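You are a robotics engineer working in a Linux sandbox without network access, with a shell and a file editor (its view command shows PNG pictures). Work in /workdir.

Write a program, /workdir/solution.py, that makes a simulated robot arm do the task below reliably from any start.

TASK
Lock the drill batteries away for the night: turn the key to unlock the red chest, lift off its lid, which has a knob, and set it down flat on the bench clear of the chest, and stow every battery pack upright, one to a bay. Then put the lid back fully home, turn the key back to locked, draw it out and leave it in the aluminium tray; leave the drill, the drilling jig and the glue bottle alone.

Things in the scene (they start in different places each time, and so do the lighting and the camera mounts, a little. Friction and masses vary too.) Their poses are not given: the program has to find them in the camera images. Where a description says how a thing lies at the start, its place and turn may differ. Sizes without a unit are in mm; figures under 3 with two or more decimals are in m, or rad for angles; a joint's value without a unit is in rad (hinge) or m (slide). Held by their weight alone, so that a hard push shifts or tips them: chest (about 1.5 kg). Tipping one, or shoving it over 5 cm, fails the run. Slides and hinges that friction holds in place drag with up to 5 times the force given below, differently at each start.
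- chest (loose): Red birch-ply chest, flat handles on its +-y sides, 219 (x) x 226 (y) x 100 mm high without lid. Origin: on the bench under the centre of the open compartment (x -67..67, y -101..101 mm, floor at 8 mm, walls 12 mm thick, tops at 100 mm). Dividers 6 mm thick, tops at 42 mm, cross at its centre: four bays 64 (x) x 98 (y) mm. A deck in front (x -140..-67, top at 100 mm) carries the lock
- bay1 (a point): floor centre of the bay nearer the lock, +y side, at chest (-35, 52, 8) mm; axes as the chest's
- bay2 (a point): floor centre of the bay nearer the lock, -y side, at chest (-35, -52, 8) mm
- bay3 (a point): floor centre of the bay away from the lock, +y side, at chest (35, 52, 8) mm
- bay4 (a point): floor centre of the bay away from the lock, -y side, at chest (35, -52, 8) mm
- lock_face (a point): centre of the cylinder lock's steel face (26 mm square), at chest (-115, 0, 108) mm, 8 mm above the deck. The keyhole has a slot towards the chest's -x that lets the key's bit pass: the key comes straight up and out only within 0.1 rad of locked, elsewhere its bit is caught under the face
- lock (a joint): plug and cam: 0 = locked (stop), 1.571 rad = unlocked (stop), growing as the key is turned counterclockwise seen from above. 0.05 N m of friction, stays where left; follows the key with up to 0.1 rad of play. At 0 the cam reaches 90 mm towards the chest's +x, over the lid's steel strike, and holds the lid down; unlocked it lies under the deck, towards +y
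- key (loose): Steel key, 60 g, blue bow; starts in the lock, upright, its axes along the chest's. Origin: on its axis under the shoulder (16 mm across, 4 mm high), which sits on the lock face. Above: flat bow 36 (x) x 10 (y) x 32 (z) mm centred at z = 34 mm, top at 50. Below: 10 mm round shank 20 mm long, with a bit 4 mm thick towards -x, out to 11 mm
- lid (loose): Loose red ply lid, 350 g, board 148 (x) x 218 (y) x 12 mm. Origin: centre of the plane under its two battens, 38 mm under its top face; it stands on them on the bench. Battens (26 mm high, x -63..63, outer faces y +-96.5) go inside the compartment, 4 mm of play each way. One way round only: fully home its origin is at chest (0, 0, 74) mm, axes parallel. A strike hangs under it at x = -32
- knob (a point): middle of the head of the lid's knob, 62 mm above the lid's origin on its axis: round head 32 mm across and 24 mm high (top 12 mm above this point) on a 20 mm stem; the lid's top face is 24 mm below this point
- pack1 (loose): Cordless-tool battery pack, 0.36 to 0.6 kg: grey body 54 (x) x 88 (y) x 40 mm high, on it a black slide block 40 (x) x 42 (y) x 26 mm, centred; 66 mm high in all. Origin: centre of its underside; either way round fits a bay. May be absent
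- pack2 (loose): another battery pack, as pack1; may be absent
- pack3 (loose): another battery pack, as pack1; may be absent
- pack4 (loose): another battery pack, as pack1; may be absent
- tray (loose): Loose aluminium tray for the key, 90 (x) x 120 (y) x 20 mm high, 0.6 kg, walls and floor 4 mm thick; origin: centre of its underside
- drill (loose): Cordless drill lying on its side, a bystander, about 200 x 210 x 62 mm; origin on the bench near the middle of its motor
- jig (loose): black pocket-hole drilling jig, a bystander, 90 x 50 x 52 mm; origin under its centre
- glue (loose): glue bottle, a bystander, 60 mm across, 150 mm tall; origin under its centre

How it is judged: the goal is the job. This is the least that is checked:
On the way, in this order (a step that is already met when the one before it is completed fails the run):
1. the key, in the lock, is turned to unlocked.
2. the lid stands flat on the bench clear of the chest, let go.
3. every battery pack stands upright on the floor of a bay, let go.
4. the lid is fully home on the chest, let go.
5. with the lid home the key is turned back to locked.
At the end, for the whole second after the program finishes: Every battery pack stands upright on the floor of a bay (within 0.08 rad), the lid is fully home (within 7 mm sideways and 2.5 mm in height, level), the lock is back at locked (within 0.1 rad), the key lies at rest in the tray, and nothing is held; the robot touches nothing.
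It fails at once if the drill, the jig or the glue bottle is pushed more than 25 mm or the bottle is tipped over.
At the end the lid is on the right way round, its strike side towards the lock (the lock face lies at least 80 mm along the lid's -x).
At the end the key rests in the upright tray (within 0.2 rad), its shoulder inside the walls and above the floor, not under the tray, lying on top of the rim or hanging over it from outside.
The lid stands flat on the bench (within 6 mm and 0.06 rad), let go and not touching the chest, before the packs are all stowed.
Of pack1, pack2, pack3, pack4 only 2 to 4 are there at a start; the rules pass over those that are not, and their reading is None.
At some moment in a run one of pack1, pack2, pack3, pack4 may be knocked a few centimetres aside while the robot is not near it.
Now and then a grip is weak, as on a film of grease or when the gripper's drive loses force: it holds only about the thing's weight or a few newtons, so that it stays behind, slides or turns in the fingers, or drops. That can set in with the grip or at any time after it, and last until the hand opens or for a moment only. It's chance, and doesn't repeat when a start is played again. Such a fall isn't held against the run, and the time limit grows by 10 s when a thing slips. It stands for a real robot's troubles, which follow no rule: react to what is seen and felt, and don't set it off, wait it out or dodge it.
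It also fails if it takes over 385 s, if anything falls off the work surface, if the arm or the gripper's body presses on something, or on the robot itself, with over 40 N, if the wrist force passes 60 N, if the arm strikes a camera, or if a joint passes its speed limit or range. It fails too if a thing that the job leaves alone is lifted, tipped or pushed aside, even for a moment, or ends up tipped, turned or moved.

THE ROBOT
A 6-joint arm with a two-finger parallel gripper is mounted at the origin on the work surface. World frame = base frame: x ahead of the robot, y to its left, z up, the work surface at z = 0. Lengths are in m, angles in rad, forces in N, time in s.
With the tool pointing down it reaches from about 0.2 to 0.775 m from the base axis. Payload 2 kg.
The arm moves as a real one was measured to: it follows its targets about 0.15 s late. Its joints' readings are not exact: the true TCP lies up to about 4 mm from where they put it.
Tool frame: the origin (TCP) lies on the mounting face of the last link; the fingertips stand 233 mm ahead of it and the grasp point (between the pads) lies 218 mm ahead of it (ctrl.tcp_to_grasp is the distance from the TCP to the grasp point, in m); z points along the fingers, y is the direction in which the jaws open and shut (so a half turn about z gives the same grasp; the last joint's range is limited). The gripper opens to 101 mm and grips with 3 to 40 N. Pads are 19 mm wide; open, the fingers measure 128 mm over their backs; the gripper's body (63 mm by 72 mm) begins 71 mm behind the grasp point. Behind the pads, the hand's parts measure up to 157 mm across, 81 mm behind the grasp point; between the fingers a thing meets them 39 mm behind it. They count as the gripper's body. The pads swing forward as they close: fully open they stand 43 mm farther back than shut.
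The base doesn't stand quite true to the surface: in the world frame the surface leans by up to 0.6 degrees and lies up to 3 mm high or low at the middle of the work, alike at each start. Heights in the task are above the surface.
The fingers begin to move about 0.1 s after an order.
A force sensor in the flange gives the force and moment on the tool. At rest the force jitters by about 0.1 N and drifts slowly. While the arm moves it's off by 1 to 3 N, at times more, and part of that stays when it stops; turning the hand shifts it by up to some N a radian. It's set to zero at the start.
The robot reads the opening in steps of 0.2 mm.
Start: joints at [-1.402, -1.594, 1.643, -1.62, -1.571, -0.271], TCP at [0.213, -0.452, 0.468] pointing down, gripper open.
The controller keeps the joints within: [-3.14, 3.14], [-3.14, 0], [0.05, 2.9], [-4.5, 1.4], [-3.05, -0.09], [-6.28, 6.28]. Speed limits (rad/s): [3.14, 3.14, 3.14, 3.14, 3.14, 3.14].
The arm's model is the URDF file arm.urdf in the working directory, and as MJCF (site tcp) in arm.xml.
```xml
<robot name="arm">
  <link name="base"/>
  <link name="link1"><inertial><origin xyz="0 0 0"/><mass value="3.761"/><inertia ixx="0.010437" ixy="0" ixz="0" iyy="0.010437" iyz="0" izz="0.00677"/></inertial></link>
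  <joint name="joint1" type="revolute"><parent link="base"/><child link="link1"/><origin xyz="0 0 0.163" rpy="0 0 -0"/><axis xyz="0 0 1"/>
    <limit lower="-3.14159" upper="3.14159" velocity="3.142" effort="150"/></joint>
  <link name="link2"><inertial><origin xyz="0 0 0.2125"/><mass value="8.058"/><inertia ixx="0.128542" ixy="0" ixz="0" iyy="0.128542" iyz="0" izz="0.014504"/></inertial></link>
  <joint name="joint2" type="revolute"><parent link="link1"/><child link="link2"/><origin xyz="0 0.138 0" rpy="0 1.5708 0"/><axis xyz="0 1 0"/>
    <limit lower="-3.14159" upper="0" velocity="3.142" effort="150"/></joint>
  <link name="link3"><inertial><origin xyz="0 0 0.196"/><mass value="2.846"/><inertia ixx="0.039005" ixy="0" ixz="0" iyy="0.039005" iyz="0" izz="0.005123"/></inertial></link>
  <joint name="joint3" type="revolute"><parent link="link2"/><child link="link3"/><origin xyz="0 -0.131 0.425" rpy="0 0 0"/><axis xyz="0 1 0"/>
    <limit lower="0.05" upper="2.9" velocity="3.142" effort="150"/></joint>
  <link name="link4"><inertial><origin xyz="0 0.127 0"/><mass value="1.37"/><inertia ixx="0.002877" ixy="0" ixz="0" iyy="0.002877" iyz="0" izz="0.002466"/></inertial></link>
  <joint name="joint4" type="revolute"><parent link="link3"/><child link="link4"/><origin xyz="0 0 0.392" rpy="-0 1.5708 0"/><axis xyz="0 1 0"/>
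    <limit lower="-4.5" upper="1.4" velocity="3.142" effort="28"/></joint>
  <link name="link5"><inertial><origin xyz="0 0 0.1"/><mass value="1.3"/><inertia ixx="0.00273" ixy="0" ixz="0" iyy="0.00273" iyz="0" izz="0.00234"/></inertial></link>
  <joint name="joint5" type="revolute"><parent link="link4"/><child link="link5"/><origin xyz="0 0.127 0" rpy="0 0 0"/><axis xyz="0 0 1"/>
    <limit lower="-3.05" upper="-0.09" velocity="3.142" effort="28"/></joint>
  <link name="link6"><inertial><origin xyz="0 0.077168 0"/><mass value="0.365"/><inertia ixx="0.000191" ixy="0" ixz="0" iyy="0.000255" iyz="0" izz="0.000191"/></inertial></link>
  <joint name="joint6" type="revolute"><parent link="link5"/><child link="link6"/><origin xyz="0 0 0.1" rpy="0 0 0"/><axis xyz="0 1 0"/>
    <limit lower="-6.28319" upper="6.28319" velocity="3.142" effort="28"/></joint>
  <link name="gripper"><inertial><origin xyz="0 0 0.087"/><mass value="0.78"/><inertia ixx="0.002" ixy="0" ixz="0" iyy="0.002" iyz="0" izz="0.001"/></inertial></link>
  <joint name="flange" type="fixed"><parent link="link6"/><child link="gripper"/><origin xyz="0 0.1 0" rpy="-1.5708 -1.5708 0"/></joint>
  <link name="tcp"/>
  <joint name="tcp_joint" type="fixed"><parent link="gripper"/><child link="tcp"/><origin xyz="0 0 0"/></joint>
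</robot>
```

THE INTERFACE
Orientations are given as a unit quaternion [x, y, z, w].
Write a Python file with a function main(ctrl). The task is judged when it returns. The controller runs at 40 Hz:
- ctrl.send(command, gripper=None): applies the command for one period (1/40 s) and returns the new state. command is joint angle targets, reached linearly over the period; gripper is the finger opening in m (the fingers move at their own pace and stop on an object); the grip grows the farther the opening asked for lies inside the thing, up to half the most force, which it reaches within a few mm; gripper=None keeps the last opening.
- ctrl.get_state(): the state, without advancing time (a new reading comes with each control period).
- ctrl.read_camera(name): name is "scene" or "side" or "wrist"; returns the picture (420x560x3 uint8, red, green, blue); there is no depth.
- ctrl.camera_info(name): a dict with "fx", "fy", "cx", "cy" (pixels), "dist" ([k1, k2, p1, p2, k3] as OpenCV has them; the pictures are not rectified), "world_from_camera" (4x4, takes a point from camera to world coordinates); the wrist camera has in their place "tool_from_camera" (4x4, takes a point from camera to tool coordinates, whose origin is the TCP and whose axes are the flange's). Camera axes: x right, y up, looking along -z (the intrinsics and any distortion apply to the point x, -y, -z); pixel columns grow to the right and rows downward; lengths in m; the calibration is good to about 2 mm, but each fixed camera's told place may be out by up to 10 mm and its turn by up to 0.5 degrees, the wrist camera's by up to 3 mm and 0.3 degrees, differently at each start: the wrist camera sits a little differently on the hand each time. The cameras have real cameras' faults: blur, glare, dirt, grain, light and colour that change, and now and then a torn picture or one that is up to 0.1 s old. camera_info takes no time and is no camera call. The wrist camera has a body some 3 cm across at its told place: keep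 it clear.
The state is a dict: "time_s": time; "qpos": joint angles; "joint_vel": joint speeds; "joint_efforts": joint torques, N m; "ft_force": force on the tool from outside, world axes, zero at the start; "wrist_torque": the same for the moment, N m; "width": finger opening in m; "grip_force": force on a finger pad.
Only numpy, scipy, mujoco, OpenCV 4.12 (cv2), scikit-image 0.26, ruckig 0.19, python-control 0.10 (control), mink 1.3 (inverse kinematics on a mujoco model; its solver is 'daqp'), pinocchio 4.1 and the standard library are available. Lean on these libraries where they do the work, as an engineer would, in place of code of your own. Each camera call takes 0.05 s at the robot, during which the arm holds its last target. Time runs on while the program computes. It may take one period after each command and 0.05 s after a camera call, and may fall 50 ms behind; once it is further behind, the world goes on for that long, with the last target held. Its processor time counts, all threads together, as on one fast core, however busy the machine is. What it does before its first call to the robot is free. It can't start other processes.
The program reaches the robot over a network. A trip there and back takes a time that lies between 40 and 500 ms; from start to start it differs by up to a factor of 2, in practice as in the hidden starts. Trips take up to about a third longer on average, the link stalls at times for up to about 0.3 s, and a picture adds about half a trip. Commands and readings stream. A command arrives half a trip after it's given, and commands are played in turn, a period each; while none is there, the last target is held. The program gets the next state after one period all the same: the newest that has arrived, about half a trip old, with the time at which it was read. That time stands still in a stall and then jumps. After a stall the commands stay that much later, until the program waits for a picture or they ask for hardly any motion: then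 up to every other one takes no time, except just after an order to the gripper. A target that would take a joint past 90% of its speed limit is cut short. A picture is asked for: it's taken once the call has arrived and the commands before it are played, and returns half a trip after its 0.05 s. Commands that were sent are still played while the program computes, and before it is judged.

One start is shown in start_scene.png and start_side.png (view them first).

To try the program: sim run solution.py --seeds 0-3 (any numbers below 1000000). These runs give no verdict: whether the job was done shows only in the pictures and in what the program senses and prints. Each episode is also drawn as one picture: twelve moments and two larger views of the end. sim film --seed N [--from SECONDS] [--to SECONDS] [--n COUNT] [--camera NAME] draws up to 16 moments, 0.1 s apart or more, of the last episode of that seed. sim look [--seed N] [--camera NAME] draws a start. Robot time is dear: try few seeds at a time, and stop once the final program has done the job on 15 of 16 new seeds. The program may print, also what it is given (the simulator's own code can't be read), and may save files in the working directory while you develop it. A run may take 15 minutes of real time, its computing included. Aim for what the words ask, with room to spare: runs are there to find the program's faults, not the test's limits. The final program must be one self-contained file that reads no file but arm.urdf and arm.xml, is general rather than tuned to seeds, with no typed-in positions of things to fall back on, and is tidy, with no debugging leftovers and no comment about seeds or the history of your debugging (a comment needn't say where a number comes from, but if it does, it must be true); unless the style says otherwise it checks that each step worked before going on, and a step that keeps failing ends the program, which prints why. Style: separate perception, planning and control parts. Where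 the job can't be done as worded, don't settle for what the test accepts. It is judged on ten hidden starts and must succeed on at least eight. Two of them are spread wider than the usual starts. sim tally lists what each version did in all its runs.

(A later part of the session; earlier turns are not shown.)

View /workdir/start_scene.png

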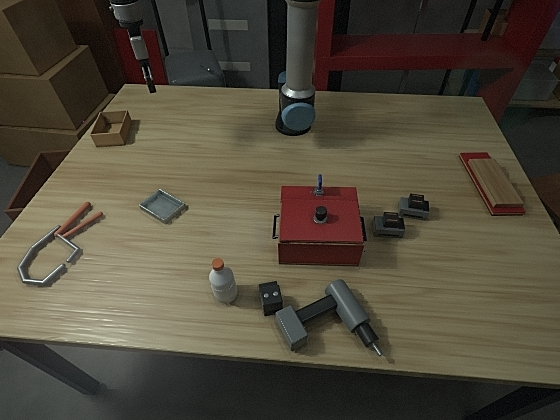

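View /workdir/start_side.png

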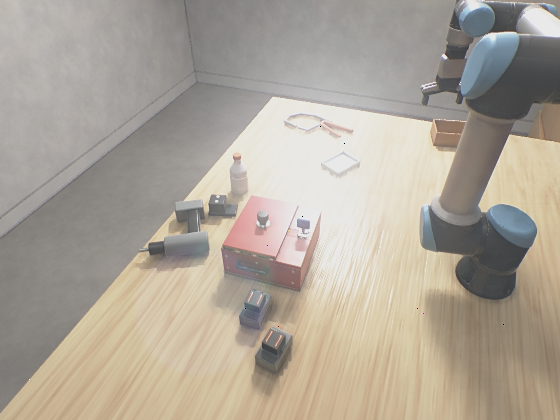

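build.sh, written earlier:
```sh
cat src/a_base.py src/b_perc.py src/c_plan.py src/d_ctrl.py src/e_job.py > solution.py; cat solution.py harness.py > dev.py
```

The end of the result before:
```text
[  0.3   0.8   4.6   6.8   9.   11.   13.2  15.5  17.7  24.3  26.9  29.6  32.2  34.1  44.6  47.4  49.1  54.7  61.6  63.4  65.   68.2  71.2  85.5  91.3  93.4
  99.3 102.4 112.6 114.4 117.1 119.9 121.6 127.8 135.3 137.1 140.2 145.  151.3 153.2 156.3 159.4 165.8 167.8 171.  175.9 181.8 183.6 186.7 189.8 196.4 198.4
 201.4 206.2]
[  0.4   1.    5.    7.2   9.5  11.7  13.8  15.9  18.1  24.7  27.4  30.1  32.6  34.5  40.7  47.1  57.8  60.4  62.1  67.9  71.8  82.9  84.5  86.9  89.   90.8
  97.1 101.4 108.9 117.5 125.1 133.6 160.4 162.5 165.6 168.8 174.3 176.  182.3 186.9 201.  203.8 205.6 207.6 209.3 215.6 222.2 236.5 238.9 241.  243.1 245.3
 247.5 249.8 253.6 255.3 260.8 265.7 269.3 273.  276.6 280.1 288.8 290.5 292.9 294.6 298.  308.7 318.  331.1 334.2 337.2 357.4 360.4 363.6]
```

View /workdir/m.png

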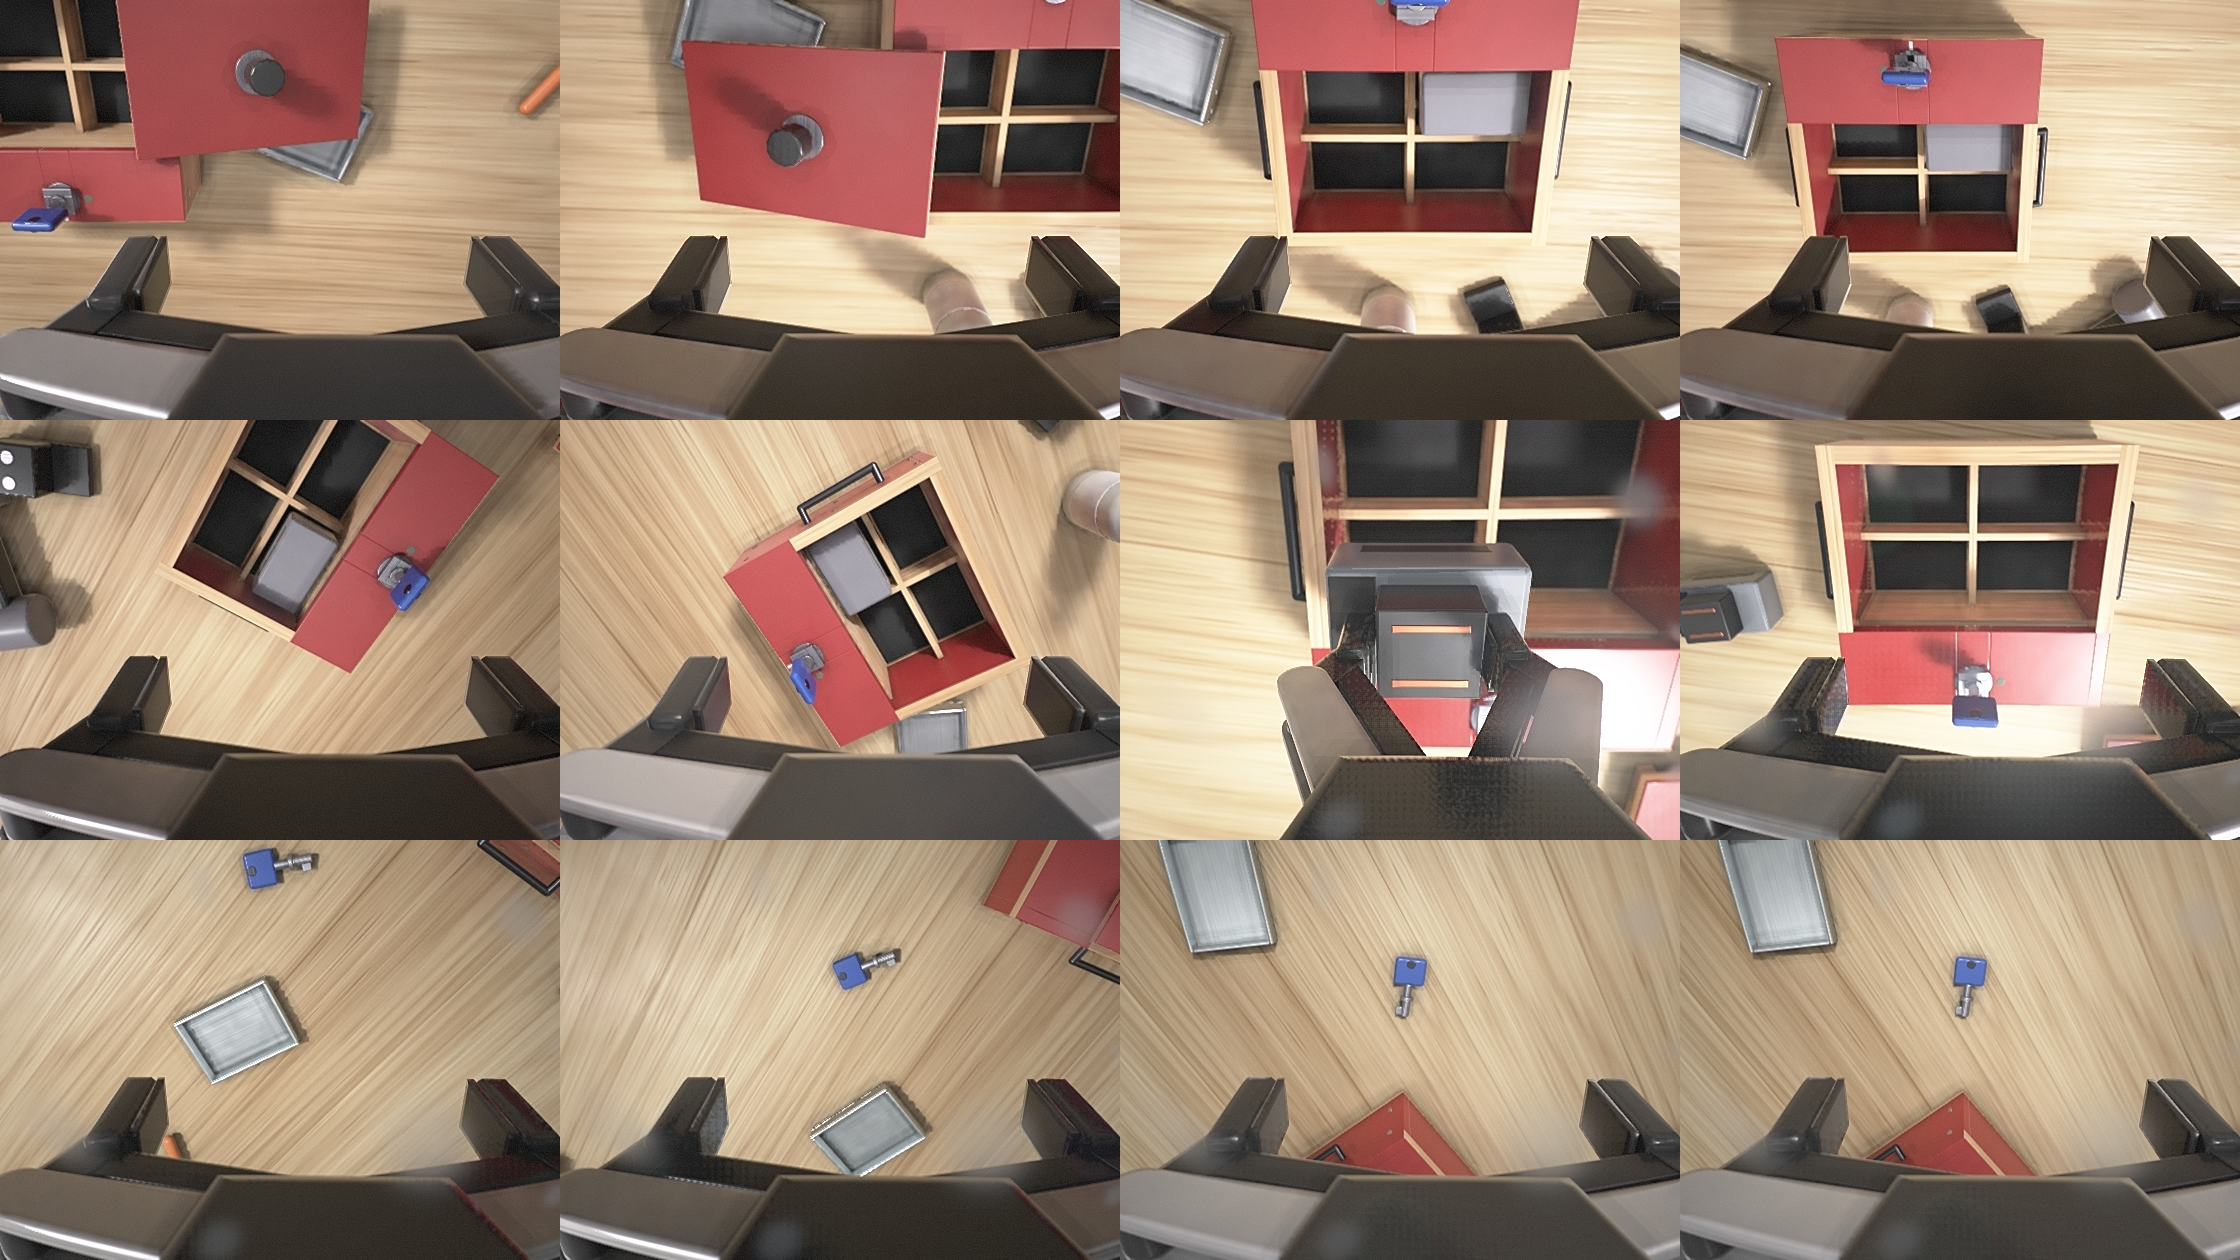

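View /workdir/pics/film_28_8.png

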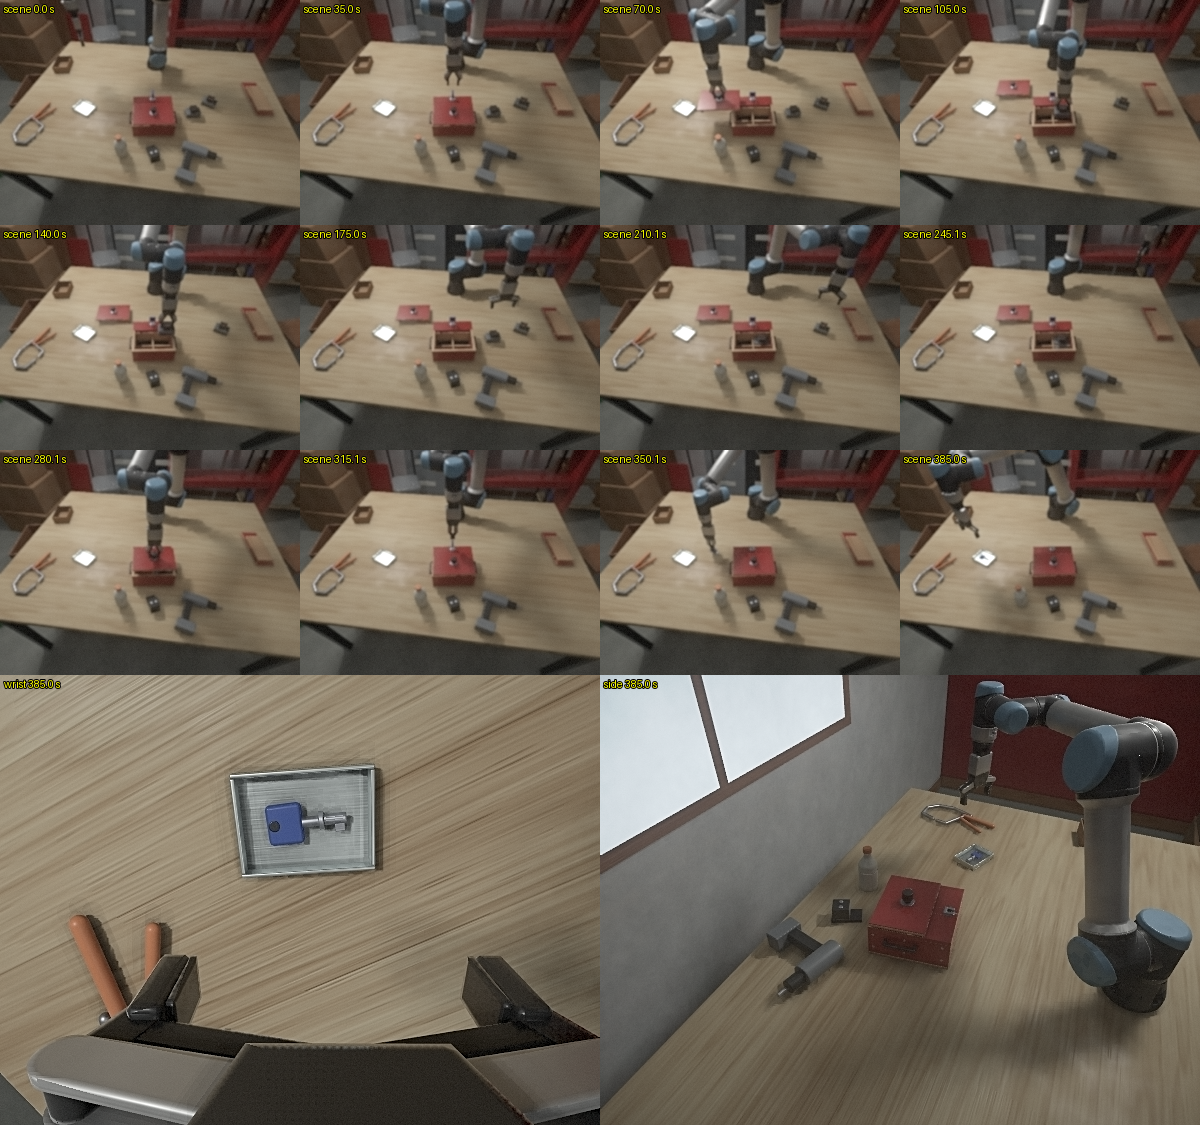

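```bash
cd /workdir && ls && sh build.sh && wc -l src/*.py solution.py && cat src/e_job.py
```

```bash
cd /workdir && cat src/d_ctrl.py; sim tally
```

```text
arm.urdf
arm.xml
build.sh
d_tail.txt
data
dev.py
ed.py
harness.py
inj.sh
inj_a.log
inj_a.py
inj_b.log
inj_b.py
inj_c.log
inj_c.py
inj_d.log
inj_d.py
inj_e.log
inj_e.py
inj_f.log
inj_f.py
lib.py
looks.txt
m.png
m0.png
m1.png
m2.png
n8.log
p0.py
p1.py
p2.py
p2body.py
p3.py
pics
show.py
solution.py
src
start_scene.png
start_side.png
t1.py
t2.py
t3.py
t4.py
t5.py
   151 src/a_base.py
   744 src/b_perc.py
   218 src/c_plan.py
   285 src/d_ctrl.py
   623 src/e_job.py
  2021 solution.py
  4042 total
# ======================================================================================
# The job
# ======================================================================================

TRIES = 6
FEWEST_PACKS = 2
CHEST_MIDDLE = np.array([-0.03, 0.0, CHEST_TOP])
CREEP = 0.0025
HEAVIEST = 10.0  # more than a pack or the lid weighs
KEY_OVERTURN = 0.34  # takes up the lock's play and the give of the fingers
PACK_GRASP = UP * 0.057


@dataclass
class Load:
    """A thing in the hand: its shape, its width between the pads, and its frame in the hand's."""
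    shape: Shape
    size: float
    in_hand: np.ndarray
    force_without: float = 0.0

    def hand_for(self, goal):
        return goal @ inverse(self.in_hand)


class Job:
    """What is known of the scene, and the steps that change it."""

    def __init__(self, robot):
        self.robot = robot
        self.chest = self.lid = self.tray = self.glue = self.bare_bench = None
        self.clutter = []
        self.packs, self.stowed, self.pack_count = [], {}, FEWEST_PACKS
        self.pack_last_at = None
        self.key_angle = 0.0
        self.key_last_at = None
        self.load = None

    def run(self):
        self.attempt("survey the bench", self.survey)
        self.attempt("measure the chest", self.calibrate)
        self.attempt("unlock the chest", lambda: self.turn_key(UNLOCKED))
        self.attempt("set the lid aside", self.set_lid_aside)
        self.attempt("look into the chest", self.see_bays)
        while self.attempt("count the packs", self.packs_remain):
            self.attempt("stow a pack", self.stow_pack)
        self.attempt("put the lid home", self.put_lid_home)
        self.attempt("measure the tray", self.see_tray)
        self.attempt("lock the chest", lambda: self.turn_key(0.0))
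        self.attempt("leave the key in the tray", self.leave_key)

    def note(self, text):
        print(f"{self.robot.time:5.1f} s  {text}")

    def attempt(self, what, step):
        for _ in range(TRIES):
            try:
                result = step()
                self.note(f"done: {what}")
                return result
            except Failure as failure:
                reason = failure
                self.note(f"failed to {what}: {reason}")
                self.back_off()
        raise Failure(f"could not {what} in {TRIES} tries: {reason}")

    def back_off(self):
        """Put down whatever is still held, right where it is, and draw the hand up."""
        robot = self.robot
        if robot.gripping and self.load:
            robot.ease()
            robot.wait(0.5)
            try:
                robot.feel([(max(self.underside() - self.floor, 0.0) + 0.008, 0.01)], gripping=True)
            except Failure as failure:
                self.note(f"while putting it down: {failure}")
        if robot.closed_on_something:
            robot.release(robot.width + 0.008)
        self.let_go()
        self.withdraw()

    def withdraw(self):
        hand = self.robot.hand
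        if tilt_of(hand) > 0.02:
            self.robot.move(*retreat(hand), limit=30.0)
        elif hand[2, 3] < CRUISE_HEIGHT - 0.001:
            self.robot.move(raised(hand, CRUISE_HEIGHT - hand[2, 3]), limit=30.0)

    # ---- knowledge of the scene ------------------------------------------------------

    @property
    def floor(self):
        return 0.0 if self.chest is None else self.chest[2, 3]

    def bystanders(self):
        return [(np.eye(4), [ARM_BASE, *self.clutter])] + [(self.glue, [GLUE_BLOCK])] * (self.glue is not None)

    def obstacles(self, but=None, hollow=False):
        """Everything but the thing of shape `but`. Hollow: chest and tray as walls, and the bench too."""
        chest = list(OPEN_CHEST.solids) if hollow else [CHEST_BLOCK]
        things = [(self.chest, chest + HANDLES + [KEY_IN_LOCK] * (but is not KEY)),
                  (self.tray, TRAY.solids if hollow else [TRAY_BLOCK])]
        things += [(pack, PACK.solids) for pack in [*self.packs, *self.stowed.values()]]
        things += [(self.lid, LID_BLOCKS)] * (but is not LID)
        things += [(frame(UP * (self.floor - 0.003)), [BENCH_TOP])] * hollow
        return things + self.bystanders()

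    def look(self, hand):
        self.robot.travel(self.robot.kinematics.within_reach(hand))
        return self.robot.picture()

    def look_twice(self, target, yaw, height):
        """Two pictures from places side by side, which between them show how high things are."""
        yaw = yaw_of(self.robot.either_way(frame(target, yaw)))
        self.withdraw()
        self.robot.open(FULL_OPENING)
        return [self.look(look_pose(target, yaw, height, aside)) for aside in (-0.04, 0.04)]

    def look_around(self, target):
        """Pictures of a place from three sides."""
        self.withdraw()
        self.robot.open(FULL_OPENING)
        target = np.array([*target[:2], self.floor + 0.06])
        first = yaw_of(self.robot.hand)
        return [self.look(look_pose(target, first + k * 2.1, 0.27)) for k in range(3)]

    def survey(self):
        fixed = [self.robot.picture(name) for name in ("scene", "side")]
        views = [self.look(hand) for hand in survey_poses((-55, 0, 55), (45, 15, -15, -45))]
        guess = find_chest(views + fixed)
        chest, lid = fit_shapes([Fit(SHUT_CHEST, guess, LEVEL), Fit(LID, guess @ frame(LID_HOME), LEVEL)],
                                views, reaches=(14, 10, 7, 5, 3, 2))
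        self.chest, self.lid = levelled(chest.frame), levelled(lid.frame)
        self.tray = find_tray(views, self.floor)
        self.packs = find_packs(views, self.floor)
        self.glue = find_glue(views + fixed)
        self.bare_bench = find_bare_bench(views + fixed, self.floor)
        self.clutter = []
        self.clutter = find_clutter(self.bare_bench, self.obstacles())

    def calibrate(self):
        """See the chest from all four sides: that fixes both it and the wrist camera's mount."""
        first = round(wrap(yaw_of(self.robot.hand) - yaw_of(self.chest)) / (np.pi / 2))
        views = [self.look(look_pose(apply(self.chest, CHEST_MIDDLE),
                                     yaw_of(self.chest) + (first + k) * np.pi / 2, height))
                 for k, height in enumerate((0.22, 0.14, 0.22, 0.14))]
        camera = self.robot.cameras["wrist"]
        told = camera.mount
        fits = fit_shapes([Fit(SHUT_CHEST, self.chest, LEVEL), Fit(LID, self.lid, LEVEL)], views,
                          reaches=(14, 10, 7, 5, 3, 3, 2), calibrate=True)
        if min(fit.support for fit in fits) < 0.5:
            camera.mount = told
            self.survey()
            raise Failure("the chest's edges do not match the pictures")
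        self.chest, self.lid = (levelled(fit.frame) for fit in fits)

    def follow_chest(self, views, shape):
        """Update the chest's place, which a touch may have changed a little; say whether it was seen."""
        hiders = [(LID, self.lid)] + [(PACK, pack) for pack in self.stowed.values()]
        guesses = [self.chest @ frame([x, y, 0]) for x in (0, 0.012, -0.012) for y in (0, 0.012, -0.012)]
        fit = best_fit(shape, guesses, ON_PLANE, views, hiders, enough=0.6)
        if fit.support > 0.4:
            self.chest = levelled(fit.frame)
        return fit.support > 0.4

    def best_hand(self, options):
        """The first of (hand frame, ...) options that the arm reaches, also from above."""
        reaches = self.robot.kinematics.reaches
        for option in options:
            if all(reaches(hand) for hand in [option[0], raised(option[0], 0.12), *retreat(option[0])]):
                return option
        raise Failure("the hand does not fit there")

    # ---- picking up and setting down -------------------------------------------------

    def underside(self):
        outline = np.vstack([corners(solid) for solid in self.load.shape.solids])
        return apply(self.robot.hand @ self.load.in_hand, outline)[:, 2].min()

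    def height_over(self, goal):
        return (self.robot.hand @ self.load.in_hand)[2, 3] - goal[2, 3]

    def let_go(self):
        """Note where the load left the hand."""
        if self.load:
            where = self.robot.hand @ self.load.in_hand
            if self.load.shape is LID:
                self.lid = where
            elif self.load.shape is PACK:
                self.pack_last_at = where[:3, 3]
            else:
                self.key_last_at = where[:3, 3]
        self.load = None

    def pick(self, shape, thing, grasp, size, spare, by_touch=False):
        """Grip a thing. By touch, the fingertips first feel for the surface that it lies on."""
        robot = self.robot
        robot.open(size + spare)
        robot.travel(grasp @ frame(UP * 0.05))
        robot.await_fingers()
        if by_touch:
            swing = pad_setback(size + spare) - pad_setback(size)
            robot.move(raised(grasp, 0.003), pace=CAREFUL, limit=8.0)
            if robot.feel([(0.011 + swing, CREEP)]):
                robot.move(raised(robot.hand, swing + 0.0015), pace=CAREFUL)
            else:
                robot.move(grasp, pace=CAREFUL)
        else:
            robot.move(grasp, pace=CAREFUL, limit=8.0)
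        force_without = robot.force()[2]
        robot.grip(size)
        self.load = Load(shape, size, inverse(grasp) @ thing, force_without)

    def test_lift(self):
        """Lift the load a little; say whether it slipped in the fingers."""
        self.robot.move(raised(self.robot.hand, 0.012), pace=CAREFUL, gripping=True)
        if self.load.force_without - self.robot.force()[2] > HEAVIEST:
            raise Failure("something holds it down")
        return self.inspect()

    def inspect(self):
        """Look at the load, note where it now is in the hand, and say whether it has slipped."""
        load = self.load
        for _ in range(2):
            seen = measure_in_hand(self.robot.picture(), load.shape, load.in_hand)
            if not self.robot.gripping:
                raise Failure("it slipped out of the fingers")
            if seen is not None:
                break
        else:
            raise Failure("it is not to be made out in the hand")
        shift = seen[:3, 3] - load.in_hand[:3, 3]
        slipped = (np.hypot(*shift[:2]) > 0.003 or not -0.003 < shift[2] < 0.007
                   or angle_between(seen, load.in_hand) > (0.045 if load.shape is LID else 0.07))
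        if slipped:
            load.in_hand = seen
        return slipped

    def carry(self, goal):
        """Bring the load to a place above its goal frame."""
        load = self.load
        vias = [apply(self.chest, [x, y, 0]) for x in (0.0, 0.04) for y in (0.16, -0.16, 0.23, -0.23)]
        outline = apply(load.in_hand, surface_points(load.shape.solids, 0.025))
        start, route = self.robot.hand, []
        way_up = apply(start, outline) + np.arange(0, 0.08, 0.02)[:, None, None] * UP
        if self.underside() < self.floor + 0.03 and distances(way_up, [(self.chest, HANDLES)]).min() < 0:
            side = np.sign(apply(inverse(self.chest), start[:3, 3])[1])
            start = frame(0.035 * side * self.chest[:3, 1] + 0.003 * UP) @ start
            route.append(start)
        route += plan_carry(start, load.hand_for(goal), np.vstack([outline, hand_points(load.size)]),
                            self.obstacles(but=load.shape), vias, self.floor)
        self.robot.move(*route, pace=LADEN, gripping=True, in_the_open=True)

    def line_up(self, goal, least_height):
        """Look at the load and, if it has slipped, move the hand so that it hangs true again."""
        if self.inspect():
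            self.note("it has moved in the fingers")
            hand = self.load.hand_for(raised(goal, max(self.height_over(goal), least_height)))
            if tilt_of(hand) > 0.4:
                raise Failure("it hangs too crooked")
            self.robot.move(hand, pace=CAREFUL, gripping=True)

    def lower(self, goal, doubt, ledges=()):
        """Lower the load until it touches, slowly where it might; say whether it reached the goal.

        `doubt` is how far off the goal's height may be; ledges are heights at which it could catch.
        The readings come late, so the hand halts just past each ledge, and also just before the
        fingers could strike the load if it had dropped."""
        robot, load = self.robot, self.load
        top = max(apply(load.in_hand, corners(solid))[:, 2].max() for solid in load.shape.solids)
        overlap = top + FINGERTIP - GRASP_POINT - pad_setback(load.size)
        halts = [(ledge + 0.003, 0.006) for ledge in ledges] + [(overlap + 0.002, 0.0)]
        if ledges:
            robot.ease()
        for height, slowly in sorted(halts, reverse=True):
            quickly = max(self.height_over(goal) - height, 0.0)
            if quickly + slowly > 0.003 and robot.feel([(quickly, 0.06), (slowly, 0.01)], gripping=True):
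                break
        else:
            robot.ease()
            quickly = max(self.height_over(goal) - doubt - 0.005, 0.0)
            robot.feel([(quickly, 0.03), (0.005, 0.012), (2 * doubt + 0.003, CREEP)], gripping=True)
        return self.height_over(goal) < doubt + 0.008

    def put_down(self, spare=0.007):
        self.robot.release(self.load.size + spare)
        self.let_go()

    def insert(self, goal, ledges):
        """Set the load down into the chest; if it catches, try again a little to one side."""
        clear = ledges[0] + 0.014
        for shift in ([0, 0], [0.003, 0], [-0.003, 0], [0, 0.003], [0, -0.003]):
            aim = goal @ frame([*shift, 0])
            if any(shift):
                self.note("it caught on the way in")
                self.robot.open(self.load.size - 0.012)
                self.robot.move(raised(self.robot.hand, clear - self.height_over(goal)),
                                self.load.hand_for(raised(aim, clear)), pace=CAREFUL, gripping=True)
            self.line_up(aim, clear)
            if self.lower(aim, 0.003, ledges):
                return self.put_down()
        raise Failure("it does not go in")

    # ---- the key ---------------------------------------------------------------------

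    def sees_key_in_lock(self):
        """Look at the lock from above; if the key stands in it, note its angle."""
        self.robot.open(0.04)
        view = self.look(self.robot.either_way(self.chest @ frame(LOCK_FACE + BOW + UP * 0.08, self.key_angle)))
        self.follow_chest([view], SHUT_CHEST)
        angle = measure_key_angle(view, self.chest)
        if angle is not None:
            self.key_angle = angle
        return angle is not None

    def see_key_in_lock(self):
        if not self.sees_key_in_lock():
            raise Failure("the key is not to be seen in the lock")

    def grip_bow(self, angle):
        grasp = self.robot.either_way(self.chest @ frame(LOCK_FACE + BOW, angle))
        self.robot.move(raised(grasp, 0.04), grasp, pace=CAREFUL, limit=8.0)
        self.robot.grip(0.010)
        return grasp

    def turn_key(self, goal):
        """Turn the key on past the goal, until the lock's stop twists back harder than its friction."""
        robot = self.robot
        way = 1 if goal == UNLOCKED else -1
        self.see_key_in_lock()
        grasp = self.grip_bow(self.key_angle)
        robot.move(grasp @ frame(yaw=goal + way * KEY_OVERTURN - self.key_angle), pace=CAREFUL, limit=28.0)
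        self.key_angle = goal
        loaded, width = robot.torque()[2], robot.width
        robot.release(0.04)
        torque = way * (robot.torque(3)[2] - loaded)
        self.see_key_in_lock()
        if torque < 0.26 or width > 0.0105 or abs(self.key_angle - goal) > 0.25:
            raise Failure(f"no stop was felt ({torque:.2f} N m); the key stands at {self.key_angle:.2f} rad")

    def draw_key(self):
        robot = self.robot
        if gap(robot.hand[:, 3], apply(self.chest, LOCK_FACE)) > 0.01 or robot.width < 0.03:
            self.see_key_in_lock()
        grasp = self.grip_bow(0.0)
        if robot.feel([(-0.004, 0.004), (-0.018, 0.03), (-0.036, 0.08)], push=8.0):
            robot.move(grasp, pace=CAREFUL)
            robot.release(0.04)
            self.turn_key(0.0)
            raise Failure("the key was caught in the lock")
        self.load = Load(KEY, 0.010, inverse(grasp) @ self.chest @ frame(LOCK_FACE))

    def find_loose_key(self, views):
        obstacles = self.obstacles(but=KEY, hollow=True)
        fit = hunt_key(views, self.key_last_at, 0.2, self.floor, obstacles)
        if fit is None:
            views = [self.look(hand) for hand in survey_poses((-55, -15, 25), (15, -15, -45))]
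            self.key_last_at = find_blue_spot(views, self.floor)
            raise Failure("the key is not where it was let go")
        self.key_last_at = apply(fit.frame, BOW)
        return fit.frame

    def key_is_in_tray(self, key):
        in_tray = inverse(self.tray) @ key
        shoulder, bow = in_tray[:3, 3], apply(in_tray, BOW)
        highest = TRAY_TOP + (0.004 if lies_flat(key) else 0.0)
        return all(abs(x) < 0.041 and abs(y) < 0.056 and z < highest for x, y, z in (shoulder, bow))

    def pick_loose_key(self, key):
        obstacles = self.obstacles(but=KEY, hollow=True)
        flat = lies_flat(key)
        key = laid_flat(key) if flat else key
        options = plan_key_grasp(key, self.robot.hand, obstacles)
        if flat and not options:
            self.drag_key(*self.best_hand(plan_drag(key, obstacles)))
            raise Failure("the key had to be drawn into the open first")
        self.pick(KEY, key, *self.best_hand(options), SPARE, by_touch=flat)

    def drag_key(self, hand, shift):
        """Press lightly on the bow with the shut fingers and slide the key along."""
        robot = self.robot
        robot.open(0.0)
        robot.travel(raised(hand, 0.04))
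        robot.await_fingers()
        robot.move(raised(hand, 0.008), pace=CAREFUL, limit=8.0)
        if robot.feel([(0.02, CREEP)], push=5.0):
            robot.move(frame(shift - 0.0003 * UP) @ robot.hand, pace=Pace(0.03, 0.3, 0.5), limit=25.0)
            self.key_last_at = self.key_last_at + shift

    def see_tray(self):
        views = self.look_twice(self.tray[:3, 3], yaw_of(self.robot.hand), 0.2)
        fit = fit_shape(TRAY, self.tray, LEVEL, views, reaches=(14, 10, 7, 5, 3, 2))
        if fit.support < 0.4:
            self.tray = find_tray(views, self.floor)
            raise Failure("the tray has moved")
        self.tray = levelled(fit.frame)

    def leave_key(self):
        robot = self.robot
        if self.key_last_at is None or (gap(self.key_last_at, apply(self.chest, LOCK_FACE)) < 0.05
                                        and self.sees_key_in_lock()):
            self.draw_key()
        else:
            key = self.find_loose_key(self.look_around(self.key_last_at))
            if self.key_is_in_tray(key):
                return
            self.pick_loose_key(key)
        opening = min(self.load.size + 0.026, 0.048)
        _, rest = self.best_hand(plan_key_release(self.tray, self.load.in_hand, opening, robot.hand,
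                                                  self.obstacles(but=KEY, hollow=True), self.bystanders()))
        self.carry(rest)
        self.lower(rest, 0.0)
        self.put_down(opening - self.load.size)
        key = self.find_loose_key(self.look_twice(self.tray[:3, 3], yaw_of(robot.hand), 0.2))
        if not self.key_is_in_tray(key):
            raise Failure("the key does not lie in the tray")

    # ---- the lid ---------------------------------------------------------------------

    def see_lid(self):
        """Measure the lid where it should be, or else search for it."""
        views = self.look_twice(apply(self.lid, UP * LID_TOP), yaw_of(self.lid), 0.17)
        fit = fit_shape(LID, self.lid, FREE, views, reaches=(14, 10, 7, 5, 3, 2))
        if fit.support < (0.55 if np.linalg.norm((fit.frame - self.lid)[:3, 3]) < 0.006 else 0.75):
            views = self.look_around(self.lid[:3, 3])
            fit = hunt_lid(views, self.lid, self.floor, self.obstacles(but=LID, hollow=True))
            if fit.support < 0.55:
                raise Failure("the lid is not to be found")
        self.lid = fit.frame
        if gap(self.lid[:, 3], self.chest[:, 3]) < 0.06:
            self.follow_chest(views, SHUT_CHEST)

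    def pick_lid(self):
        robot = self.robot
        level = tilt_of(self.lid) < 0.03
        lid = levelled(self.lid) if level else self.lid
        grasp = robot.either_way(lid @ frame(KNOB - UP * 0.003))
        obstacles = self.obstacles(but=LID, hollow=True)
        options = [(grasp @ frame(yaw=yaw),) for yaw in (0, np.pi, np.pi / 2, -np.pi / 2)]
        grasp, = self.best_hand([option for option in options if hand_room(*option, [0.052], obstacles) > 0.002])
        self.pick(LID, lid, grasp, 0.032, 0.02)
        if self.test_lift() and level:
            raise Failure("it slid in the fingers")

    def lid_is_aside(self):
        outline = apply(self.lid, surface_points(LID_BLOCKS[:1]))
        return (tilt_of(self.lid) < 0.045 and abs(self.lid[2, 3] - self.floor) < 0.012
                and distances(outline, [(self.chest, [CHEST_BLOCK, *HANDLES])]).min() > 0.015
                and distances(outline, [(pack, PACK.solids) for pack in self.packs]).min() > 0.015)

    def lid_is_home(self):
        offset = inverse(self.chest @ frame(LID_HOME)) @ self.lid
        return (np.abs(offset[:2, 3]).max() < 0.0055 and abs(offset[2, 3]) < 0.004
                and tilt_of(offset) < 0.045 and abs(yaw_of(offset)) < 0.1)

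    def free_spot(self, half_x, half_y, yaw, near, but):
        round_packs = [(pack, [box(70, 80, (0, 66))]) for pack in self.packs]
        outline = surface_points([box(half_x, half_y, 0)], 0.03)
        spot = choose_spot(outline, yaw, near, self.bare_bench, self.obstacles(but) + round_packs, 0.06)
        return raised(spot, self.floor)

    def set_lid_aside(self):
        self.see_lid()
        if not self.lid_is_aside():
            spot = self.free_spot(76, 109, yaw_of(self.chest), lid_side(self.chest, self.packs), LID)
            self.pick_lid()
            self.carry(spot)
            self.line_up(spot, 0.03)
            self.lower(spot, 0.004)
            self.put_down(SPARE)
            self.see_lid()
        if not self.lid_is_aside():
            raise Failure("the lid does not stand flat and clear of the chest")

    def put_lid_home(self):
        self.see_lid()
        if not self.lid_is_home():
            self.pick_lid()
            home = self.chest @ frame(LID_HOME)
            self.carry(home)
            self.insert(home, [CHEST_TOP - LID_HOME[2]])
            self.see_lid()
        if not self.lid_is_home():
            raise Failure("the lid is not fully home")

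    # ---- the packs -------------------------------------------------------------------

    def see_bays(self, expected=0):
        """Look into the chest and note the packs that stand in its bays; from two sides if need be."""
        yaw = yaw_of(self.robot.either_way(self.chest))
        self.withdraw()
        self.robot.open(FULL_OPENING)
        for side in (0, np.pi):
            view = self.look(look_pose(apply(self.chest, [-0.01, 0, CHEST_TOP]), yaw + side, 0.17))
            seen = self.follow_chest([view], OPEN_CHEST)
            self.stowed.update(find_stowed(view, self.chest))
            if seen and len(self.stowed) >= expected:
                return
        if not seen:
            raise Failure("the chest's edges do not match the pictures")

    def sweep_for_packs(self):
        views = [self.look(hand) for hand in survey_poses((), (-30, 0, 30, 58)) + survey_poses((40, -10), ())]
        self.packs = [pack for pack in find_packs(views, self.floor)
                      if distances(pack[:3, 3], [(self.chest, [CHEST_BLOCK])]) > 0.01]

    def packs_remain(self):
        if len(self.stowed) < len(BAYS) and not self.packs:
            self.sweep_for_packs()
        self.pack_count = min(max(self.pack_count, len(self.stowed) + len(self.packs)), len(BAYS))
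        return len(self.stowed) < self.pack_count

    def measure_pack(self, expected):
        """Look closely at an upright pack on the bench, which may have been knocked aside."""
        others = [pack for pack in self.packs if pack is not expected]
        for _ in range(3):
            views = self.look_twice(apply(expected, UP * PACK_TOP), yaw_of(expected), 0.15)
            grid = Grid.around(expected[:3, 3], 0.13, 0.0015)
            tops = [top for view in views for _, top in find_pack_tops(view, grid, self.floor + PACK_TOP)
                    if all(gap(top[:, 3], pack[:, 3]) > 0.03 for pack in others)
                    and distances(top[:3, 3], [(self.chest, [CHEST_BLOCK])]) > 0.01]
            tops.sort(key=lambda top: gap(top[:, 3], expected[:, 3]))
            fit = best_fit(PACK, tops, LEVEL, views, enough=0.7)
            if fit is None:
                break
            centred = gap(fit.frame[:, 3], expected[:, 3]) < 0.03
            expected = levelled(fit.frame)
            if centred and fit.support > 0.6 and abs(expected[2, 3] - self.floor) < 0.013:
                return expected
            if centred:
                break
        return None

    def recover_pack(self):
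        """Find the pack that went astray and get it standing upright on the bench."""
        views = self.look_around(self.pack_last_at)
        hiders = [(OPEN_CHEST, self.chest), (LID, self.lid)]
        hiders += [(PACK, pack) for pack in [*self.packs, *self.stowed.values()]]
        fit = hunt_pack(views, self.pack_last_at, self.floor, self.obstacles(hollow=True), hiders)
        if fit is None or fit.support < 0.4:
            self.sweep_for_packs()
            if len(self.packs) + len(self.stowed) >= self.pack_count:
                self.pack_last_at = None
            raise Failure("a pack is missing")
        pack, bay = fit.frame, bay_of(fit.frame, self.chest)
        self.pack_last_at = apply(pack, PACK.centre)
        if bay is not None:
            self.stowed[bay] = pack
        elif tilt_of(pack) < 0.1 and abs(pack[2, 3] - self.floor) < 0.013:
            self.packs.append(levelled(pack))
        else:
            pack = self.shift_pack(pack)
            if tilt_of(pack) > 0.1:
                return self.recover_pack()
            self.packs.append(levelled(pack))
        self.pack_last_at = None

    def shift_pack(self, pack):
        """Move a pack to a free spot, turning it as near to upright as the hand's lean allows."""
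        obstacles = self.obstacles(hollow=True)
        grasp, size = self.best_hand(plan_pack_grasp(pack, self.robot.hand, obstacles))
        spot = self.free_spot(60, 60, 0.0, pack[:3, 3], None)
        _, rest = self.best_hand(plan_pack_rest(spot, pack, grasp, size, obstacles))
        self.pick(PACK, pack, grasp, size, SPARE)
        self.carry(rest)
        self.lower(rest, 0.005)
        self.put_down(SPARE)
        self.withdraw()
        return rest

    def stow_pack(self):
        """Get one more pack into a bay."""
        before = len(self.stowed)
        if self.pack_last_at is not None:
            if len(self.stowed) + len(self.packs) < self.pack_count:
                self.see_bays()
            if len(self.stowed) + len(self.packs) < self.pack_count:
                self.recover_pack()
            self.pack_last_at = None
            if len(self.stowed) > before:
                return
        if not self.packs:
            self.sweep_for_packs()
            raise Failure("a pack is missing")
        expected = min(self.packs, key=lambda pack: gap(pack[:, 3], self.chest[:, 3]))
        pack = self.measure_pack(expected)
        others = [other for other in self.packs if other is not expected]
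        if pack is None:
            self.packs, self.pack_last_at = others, expected[:3, 3]
            raise Failure("no pack stands where one stood")
        self.packs = others
        grasp = self.robot.either_way(pack @ frame(PACK_GRASP))
        grasps = [hand for hand in (grasp, grasp @ frame(yaw=np.pi)) if hand_room(hand, [0.058], self.obstacles()) > 0]
        if not grasps:
            self.pack_last_at = pack[:3, 3]
            self.packs.append(self.shift_pack(pack))
            raise Failure("the pack had to be moved into the open first")
        self.packs = others + [pack]
        self.pick(PACK, pack, grasps[0], 0.042, 0.016)
        if self.test_lift():
            raise Failure("it slid in the fingers")
        self.packs = others
        empty = [k for k in range(len(BAYS)) if k not in self.stowed]
        bay = BAYS[choose_bay(empty, self.pack_count - before, apply(inverse(self.chest), pack[:3, 3]))]
        goal = self.robot.either_way(self.chest @ frame(bay + PACK_GRASP)) @ self.load.in_hand
        self.carry(goal)
        try:
            self.insert(goal, [CHEST_TOP - bay[2], DIVIDER_TOP - bay[2]])
        except Failure:
            if self.robot.gripping:
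                self.carry(pack)
            raise
        self.see_bays(before + 1)
        if len(self.stowed) <= before:
            raise Failure("the pack does not stand in its bay")
        self.pack_last_at = None


def main(ctrl):
    try:
        Job(Robot(ctrl)).run()
    except Failure as failure:
        print(f"Stopped: {failure}")
```

```text
# ======================================================================================
# Control
# ======================================================================================

PERIOD = 1 / 40
JOINT_LOW = np.array([-3.1, -3.1, 0.1, -4.45, -3.0, -6.2])
JOINT_HIGH = np.array([3.1, -0.04, 2.85, 1.35, -0.14, 6.2])
JOINT_SPEED = 2.3
WRIST_AT_GRASP = 3.8  # leaves the last joint room to turn the key
WRIST_IN_TRANSIT = 5.6


class Kinematics:
    def __init__(self):
        self.model = mujoco.MjModel.from_xml_path("arm.xml")
        self.data = mujoco.MjData(self.model)

    def tool(self, q):
        self.data.qpos[:] = q
        mujoco.mj_kinematics(self.model, self.data)
        T = frame(self.data.site("tcp").xpos)
        T[:3, :3] = self.data.site("tcp").xmat.reshape(3, 3)
        return T

    def hand(self, q):
        return self.tool(q) @ inverse(TOOL_IN_HAND)

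    def solve(self, hand, q):
        """Joint angles near q that put the hand there, or None."""
        goal, J = hand @ TOOL_IN_HAND, np.zeros((6, 6))
        for _ in range(60):
            T = self.tool(q)
            error = np.append(goal[:3, 3] - T[:3, 3], cv2.Rodrigues(goal[:3, :3] @ T[:3, :3].T)[0])
            if np.abs(error).max() < 2e-5:
                return q if np.all((q > JOINT_LOW) & (q < JOINT_HIGH)) else None
            mujoco.mj_comPos(self.model, self.data)
            mujoco.mj_jacSite(self.model, self.data, J[:3], J[3:], self.model.site("tcp").id)
            step = np.linalg.solve(J.T @ J + 1e-6 * np.eye(6), J.T @ error)
            q = q + step * min(1.0, 0.3 / np.abs(step).max())
        return None

    def within_reach(self, hand):
        """The hand frame, or one moved along the arm's radius until the arm gets there with ease."""
        outward = np.append(hand[:2, 3], 0) / np.hypot(*hand[:2, 3])
        hand = frame(outward * max(0.27 - np.hypot(*hand[:2, 3]), 0)) @ hand
        for _ in range(20):
            if self.reaches(hand):
                break
            hand = frame(-0.01 * outward) @ hand
        return hand

    def reaches(self, hand):
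        azimuth = np.arctan2(hand[1, 3], hand[0, 3])
        q = self.solve(hand, np.array([azimuth - 0.3, -1.5, 1.6, -1.7, -1.57, wrap(azimuth - yaw_of(hand))]))
        return q is not None and q[2] > 0.5 and abs(q[4] + np.pi / 2) < 1.1


def to_coordinates(hand, yaw_near):
    """A hand frame as position, unwrapped yaw and lean, in which straight paths are planned."""
    yaw = yaw_near + wrap(yaw_of(hand) - yaw_near)
    lean = Rotation.from_matrix(frame(yaw=-yaw)[:3, :3] @ hand[:3, :3]).as_rotvec()
    return np.array([*hand[:3, 3], yaw, *lean[:2]])


def from_coordinates(c):
    return frame(c[:3], c[3]) @ turned([c[4], c[5], 0])


@dataclass(frozen=True)
class Pace:
    speed: float
    acceleration: float
    turn_rate: float


BRISK, LADEN, CAREFUL = Pace(0.6, 1.8, 2.1), Pace(0.4, 1.0, 1.6), Pace(0.12, 0.5, 0.9)


def smooth_path(points, pace, stretch):
    """Samples, one a period, of minimum-jerk legs between the points, with rounded corners."""
    legs, end, previous = [], 0.0, 0.0
    for change in np.diff(points, axis=0):
        length, turn = np.linalg.norm(change[:3]), np.linalg.norm(change[3:])
        if length + turn < 1e-4:
            continue
        duration = stretch * max(1.875 * length / pace.speed, np.sqrt(5.8 * length / pace.acceleration),
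                                 1.875 * turn / pace.turn_rate, np.sqrt(2.0 * turn / pace.turn_rate), 0.1)
        start = end - 0.3 * min(duration, previous)
        legs.append((start, duration, change))
        end, previous = start + duration, duration
    times = np.arange(1, np.ceil(end / PERIOD) + 2) * PERIOD
    path = np.tile(points[0], (len(times), 1))
    for start, duration, change in legs:
        s = np.clip((times - start) / duration, 0, 1)
        path += (s ** 3 * (10 - 15 * s + 6 * s * s))[:, None] * change
    return path


class Robot:
    """Motion, gripping, feeling and picture taking over the delayed link."""

    def __init__(self, ctrl):
        self.kinematics = Kinematics()
        self.ctrl = ctrl
        self.cameras = {name: Camera(ctrl.camera_info(name)) for name in ("scene", "side", "wrist")}
        self.state = ctrl.get_state()
        self.q = np.array(self.state["qpos"])
        self.opening = FULL_OPENING
        self.closed_on_something = False
        self.forces = [np.zeros(3)]
        self.torques = [np.zeros(3)]

    @property
    def hand(self):
        return self.kinematics.hand(self.q)

    @property
    def time(self):
        return self.state["time_s"]

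    @property
    def width(self):
        return self.state["width"]

    def force(self, samples=6):
        return np.mean(self.forces[-samples:], 0)

    def torque(self, samples=6):
        return np.mean(self.torques[-samples:], 0)

    def tick(self, q=None):
        self.q = self.q if q is None else q
        self.state = self.ctrl.send(self.q, self.opening)
        self.forces.append(np.array(self.state["ft_force"]))
        self.torques.append(np.array(self.state["wrist_torque"]))

    def wait(self, seconds):
        for _ in range(round(seconds / PERIOD)):
            self.tick()

    def settle(self):
        """Hold until the readings show the arm at its target."""
        for _ in range(60):
            self.tick()
            if np.abs(self.state["qpos"] - self.q).max() < 4e-4:
                break

    def either_way(self, hand):
        """The hand frame or its half turn: the nearer one, unless that winds the wrist up too far."""
        def cost(option):
            turn = wrap(yaw_of(option) - yaw_of(self.hand))
            wrist = np.arctan2(option[1, 3], option[0, 3]) - (self.q[0] - self.q[5] + turn)
            return abs(turn) + 10 * max(abs(wrist) - WRIST_AT_GRASP, 0)

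        return min(hand, hand @ frame(yaw=np.pi), key=cost)

    def plan(self, goals, pace, in_the_open):
        """Joint targets through the goals. In the open the hand may turn the long way to unwind."""
        points = [to_coordinates(self.hand, self.q[0] - self.q[5])]
        for goal in goals:
            point = to_coordinates(goal, points[-1][3])
            wrist = np.arctan2(point[1], point[0]) - point[3]
            vertical = gap(point, points[-1]) < 0.04 and abs(point[3] - points[-1][3]) < 0.1
            if in_the_open and not vertical and abs(wrist) > WRIST_IN_TRANSIT:
                point[3] += 2 * np.pi * np.sign(wrist)
            points.append(point)
        stretch = 1.0
        while True:
            joints = self.joint_path(smooth_path(np.array(points), pace, stretch))
            excess = np.abs(np.diff([self.q, *joints], axis=0)).max() / PERIOD / JOINT_SPEED
            if excess <= 1:
                return joints
            stretch *= 1.05 * excess
            if stretch > 8:
                raise Failure("the way there leads through a singular pose of the arm")

    def joint_path(self, path):
        joints = [self.q]
        for point in path:
            joints.append(self.kinematics.solve(from_coordinates(point), joints[-1]))
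            if joints[-1] is None:
                raise Failure(f"the point {np.round(point[:3], 3)} is out of reach")
        return joints[1:]

    def play(self, joints, stop):
        """Run a joint path and settle. If stop() comes true, go back to where it did; say whether."""
        for k in range(len(joints) + 60):
            self.tick(joints[min(k, len(joints) - 1)])
            if stop():
                start, back = self.q, np.array(self.state["qpos"])
                steps = max(3, int(np.abs(back - start).max() / (0.6 * PERIOD)))
                for share in np.linspace(0, 1, steps + 1)[1:]:
                    self.tick(start + share * (back - start))
                self.wait(0.5)
                self.settle()
                return True
            if k >= len(joints) and np.abs(self.state["qpos"] - self.q).max() < 4e-4:
                break
        return False

    def move(self, *goals, pace=BRISK, limit=22.0, gripping=False, in_the_open=False):
        """Move through hand frames. A change of force above the limit ends the move and the step."""
        before = self.force()

        def stop():
            force = self.force(2)
            rising = np.linalg.norm(force) > np.linalg.norm(before)
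            return (rising and np.linalg.norm(force - before) > limit) or (gripping and not self.gripping)

        if self.play(self.plan(goals, pace, in_the_open), stop):
            lost = gripping and not self.gripping
            raise Failure("it slipped out of the fingers" if lost else "the hand met something on its way")

    def travel(self, goal):
        """Move the empty hand up, across above everything on the bench, and down."""
        start = self.hand
        if gap(start[:, 3], goal[:, 3]) < 0.02 and abs(wrap(yaw_of(start) - yaw_of(goal))) < 0.4:
            return self.move(goal)
        over_start, over_goal = (raised(T, max(0.0, CRUISE_HEIGHT - T[2, 3])) for T in (start, goal))
        self.move(over_start, *detour_round_base(over_start, over_goal), over_goal, goal, in_the_open=True)

    def feel(self, legs, push=3.0, gripping=False):
        """Go down (or up) by legs of (depth, speed) until something resists; say whether it did."""
        rest, start = self.force()[2], to_coordinates(self.hand, 0.0)
        depths = [0.0]
        for depth, speed in legs:
            steps = max(1, round(abs(depth) / speed / PERIOD))
            depths += list(depths[-1] + np.linspace(0, depth, steps + 1)[1:])
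        depths = np.convolve(np.pad(depths, 4, "edge"), np.ones(5) / 5, "valid")
        joints = self.joint_path([start - np.eye(6)[2] * depth for depth in depths])
        stopped = self.play(joints, lambda: (self.force(2)[2] - rest) * np.sign(depths[-1]) > push
                            or (gripping and not self.gripping))
        if gripping and not self.gripping:
            raise Failure("it slipped out of the fingers")
        return stopped

    def open(self, opening):
        """Order an opening without waiting for it."""
        self.opening = min(opening, FULL_OPENING)

    def await_fingers(self):
        """Hold until the fingers have reached their opening or have stopped on something."""
        widths = []
        for _ in range(100):
            self.tick()
            widths.append(self.width)
            stopped = len(widths) > 8 and np.ptp(widths[-8:]) < 3e-4
            if abs(self.width - self.opening) < 8e-4 or (stopped and self.state["grip_force"] > 1.0
                                                         and self.opening < self.width):
                break

    def release(self, opening):
        self.closed_on_something = False
        self.open(opening)
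        self.await_fingers()

    def grip(self, size):
        """Close on a thing of this size; let go again and fail if the grip is not what it should be."""
        before = self.opening
        self.open(max(size - 0.012, 0.0))
        self.await_fingers()
        width, force = self.width, self.state["grip_force"]
        if abs(width - size) > 0.004 or force < 8:
            self.release(before)
            raise Failure(f"a poor grip: {1000 * width:.0f} mm wide, {force:.0f} N")
        self.closed_on_something = True

    def ease(self):
        """Grip lightly, so that the thing gives way in the fingers if it is set down too hard."""
        if self.state["grip_force"] > 15:
            self.open(self.width - 0.0001)

    @property
    def gripping(self):
        """Whether what the fingers closed on is still between them."""
        return self.closed_on_something and (self.state["grip_force"] > 0.3 or self.width > self.opening + 0.002)

    def picture(self, name="wrist"):
        image = self.ctrl.read_camera(name)
        self.state = self.ctrl.get_state()
        if name != "wrist":
            return View(image, self.cameras[name])
        return View(image, self.cameras[name], self.kinematics.tool(self.state["qpos"]), self.width)


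versions 1-7: 18 runs
version 8, inj_c.py: 1 runs, on seeds 6; peak wrist force 22 N, highest fall 10 mm, largest shift of a thing to be left alone 0 mm
version 9, inj_b.py: 1 runs, on seeds 7; peak wrist force 25 N, highest fall 86 mm, largest shift of a thing to be left alone 0 mm
version 10, inj_a.py: 1 runs, on seeds 3; peak wrist force 24 N, highest fall 90 mm, largest shift of a thing to be left alone 0 mm
version 11, dev.py: 1 runs, on seeds 8; peak wrist force 24 N, highest fall 0 mm, largest shift of a thing to be left alone 0 mm
version 12, inj_a.py: 1 runs, on seeds 3; peak wrist force 32 N, highest fall 124 mm, largest shift of a thing to be left alone 0 mm
version 13, inj_b.py: 1 runs, on seeds 7; peak wrist force 24 N, highest fall 26 mm, largest shift of a thing to be left alone 7 mm
version 14, inj_c.py: 1 runs, on seeds 6; peak wrist force 24 N, highest fall 62 mm, largest shift of a thing to be left alone 0 mm
version 15, inj_d.py: 1 runs, on seeds 8; peak wrist force 61 N, highest fall 0 mm, largest shift of a thing to be left alone 0 mm
version 16, inj_e.py: 1 runs, on seeds 3; peak wrist force 12 N, highest fall 30 mm, largest shift of a thing to be left alone 0 mm
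version 17, inj_e.py: 1 runs, on seeds 3; peak wrist force 14 N, highest fall 22 mm, largest shift of a thing to be left alone 0 mm
version 18, inj_f.py: 1 runs, on seeds 206; peak wrist force 20 N, highest fall 7 mm, largest shift of a thing to be left alone 0 mm
version 19, inj_d.py: 1 runs, on seeds 8; peak wrist force 31 N, highest fall 106 mm, largest shift of a thing to be left alone 0 mm
The program as it stands hasn't run.
```

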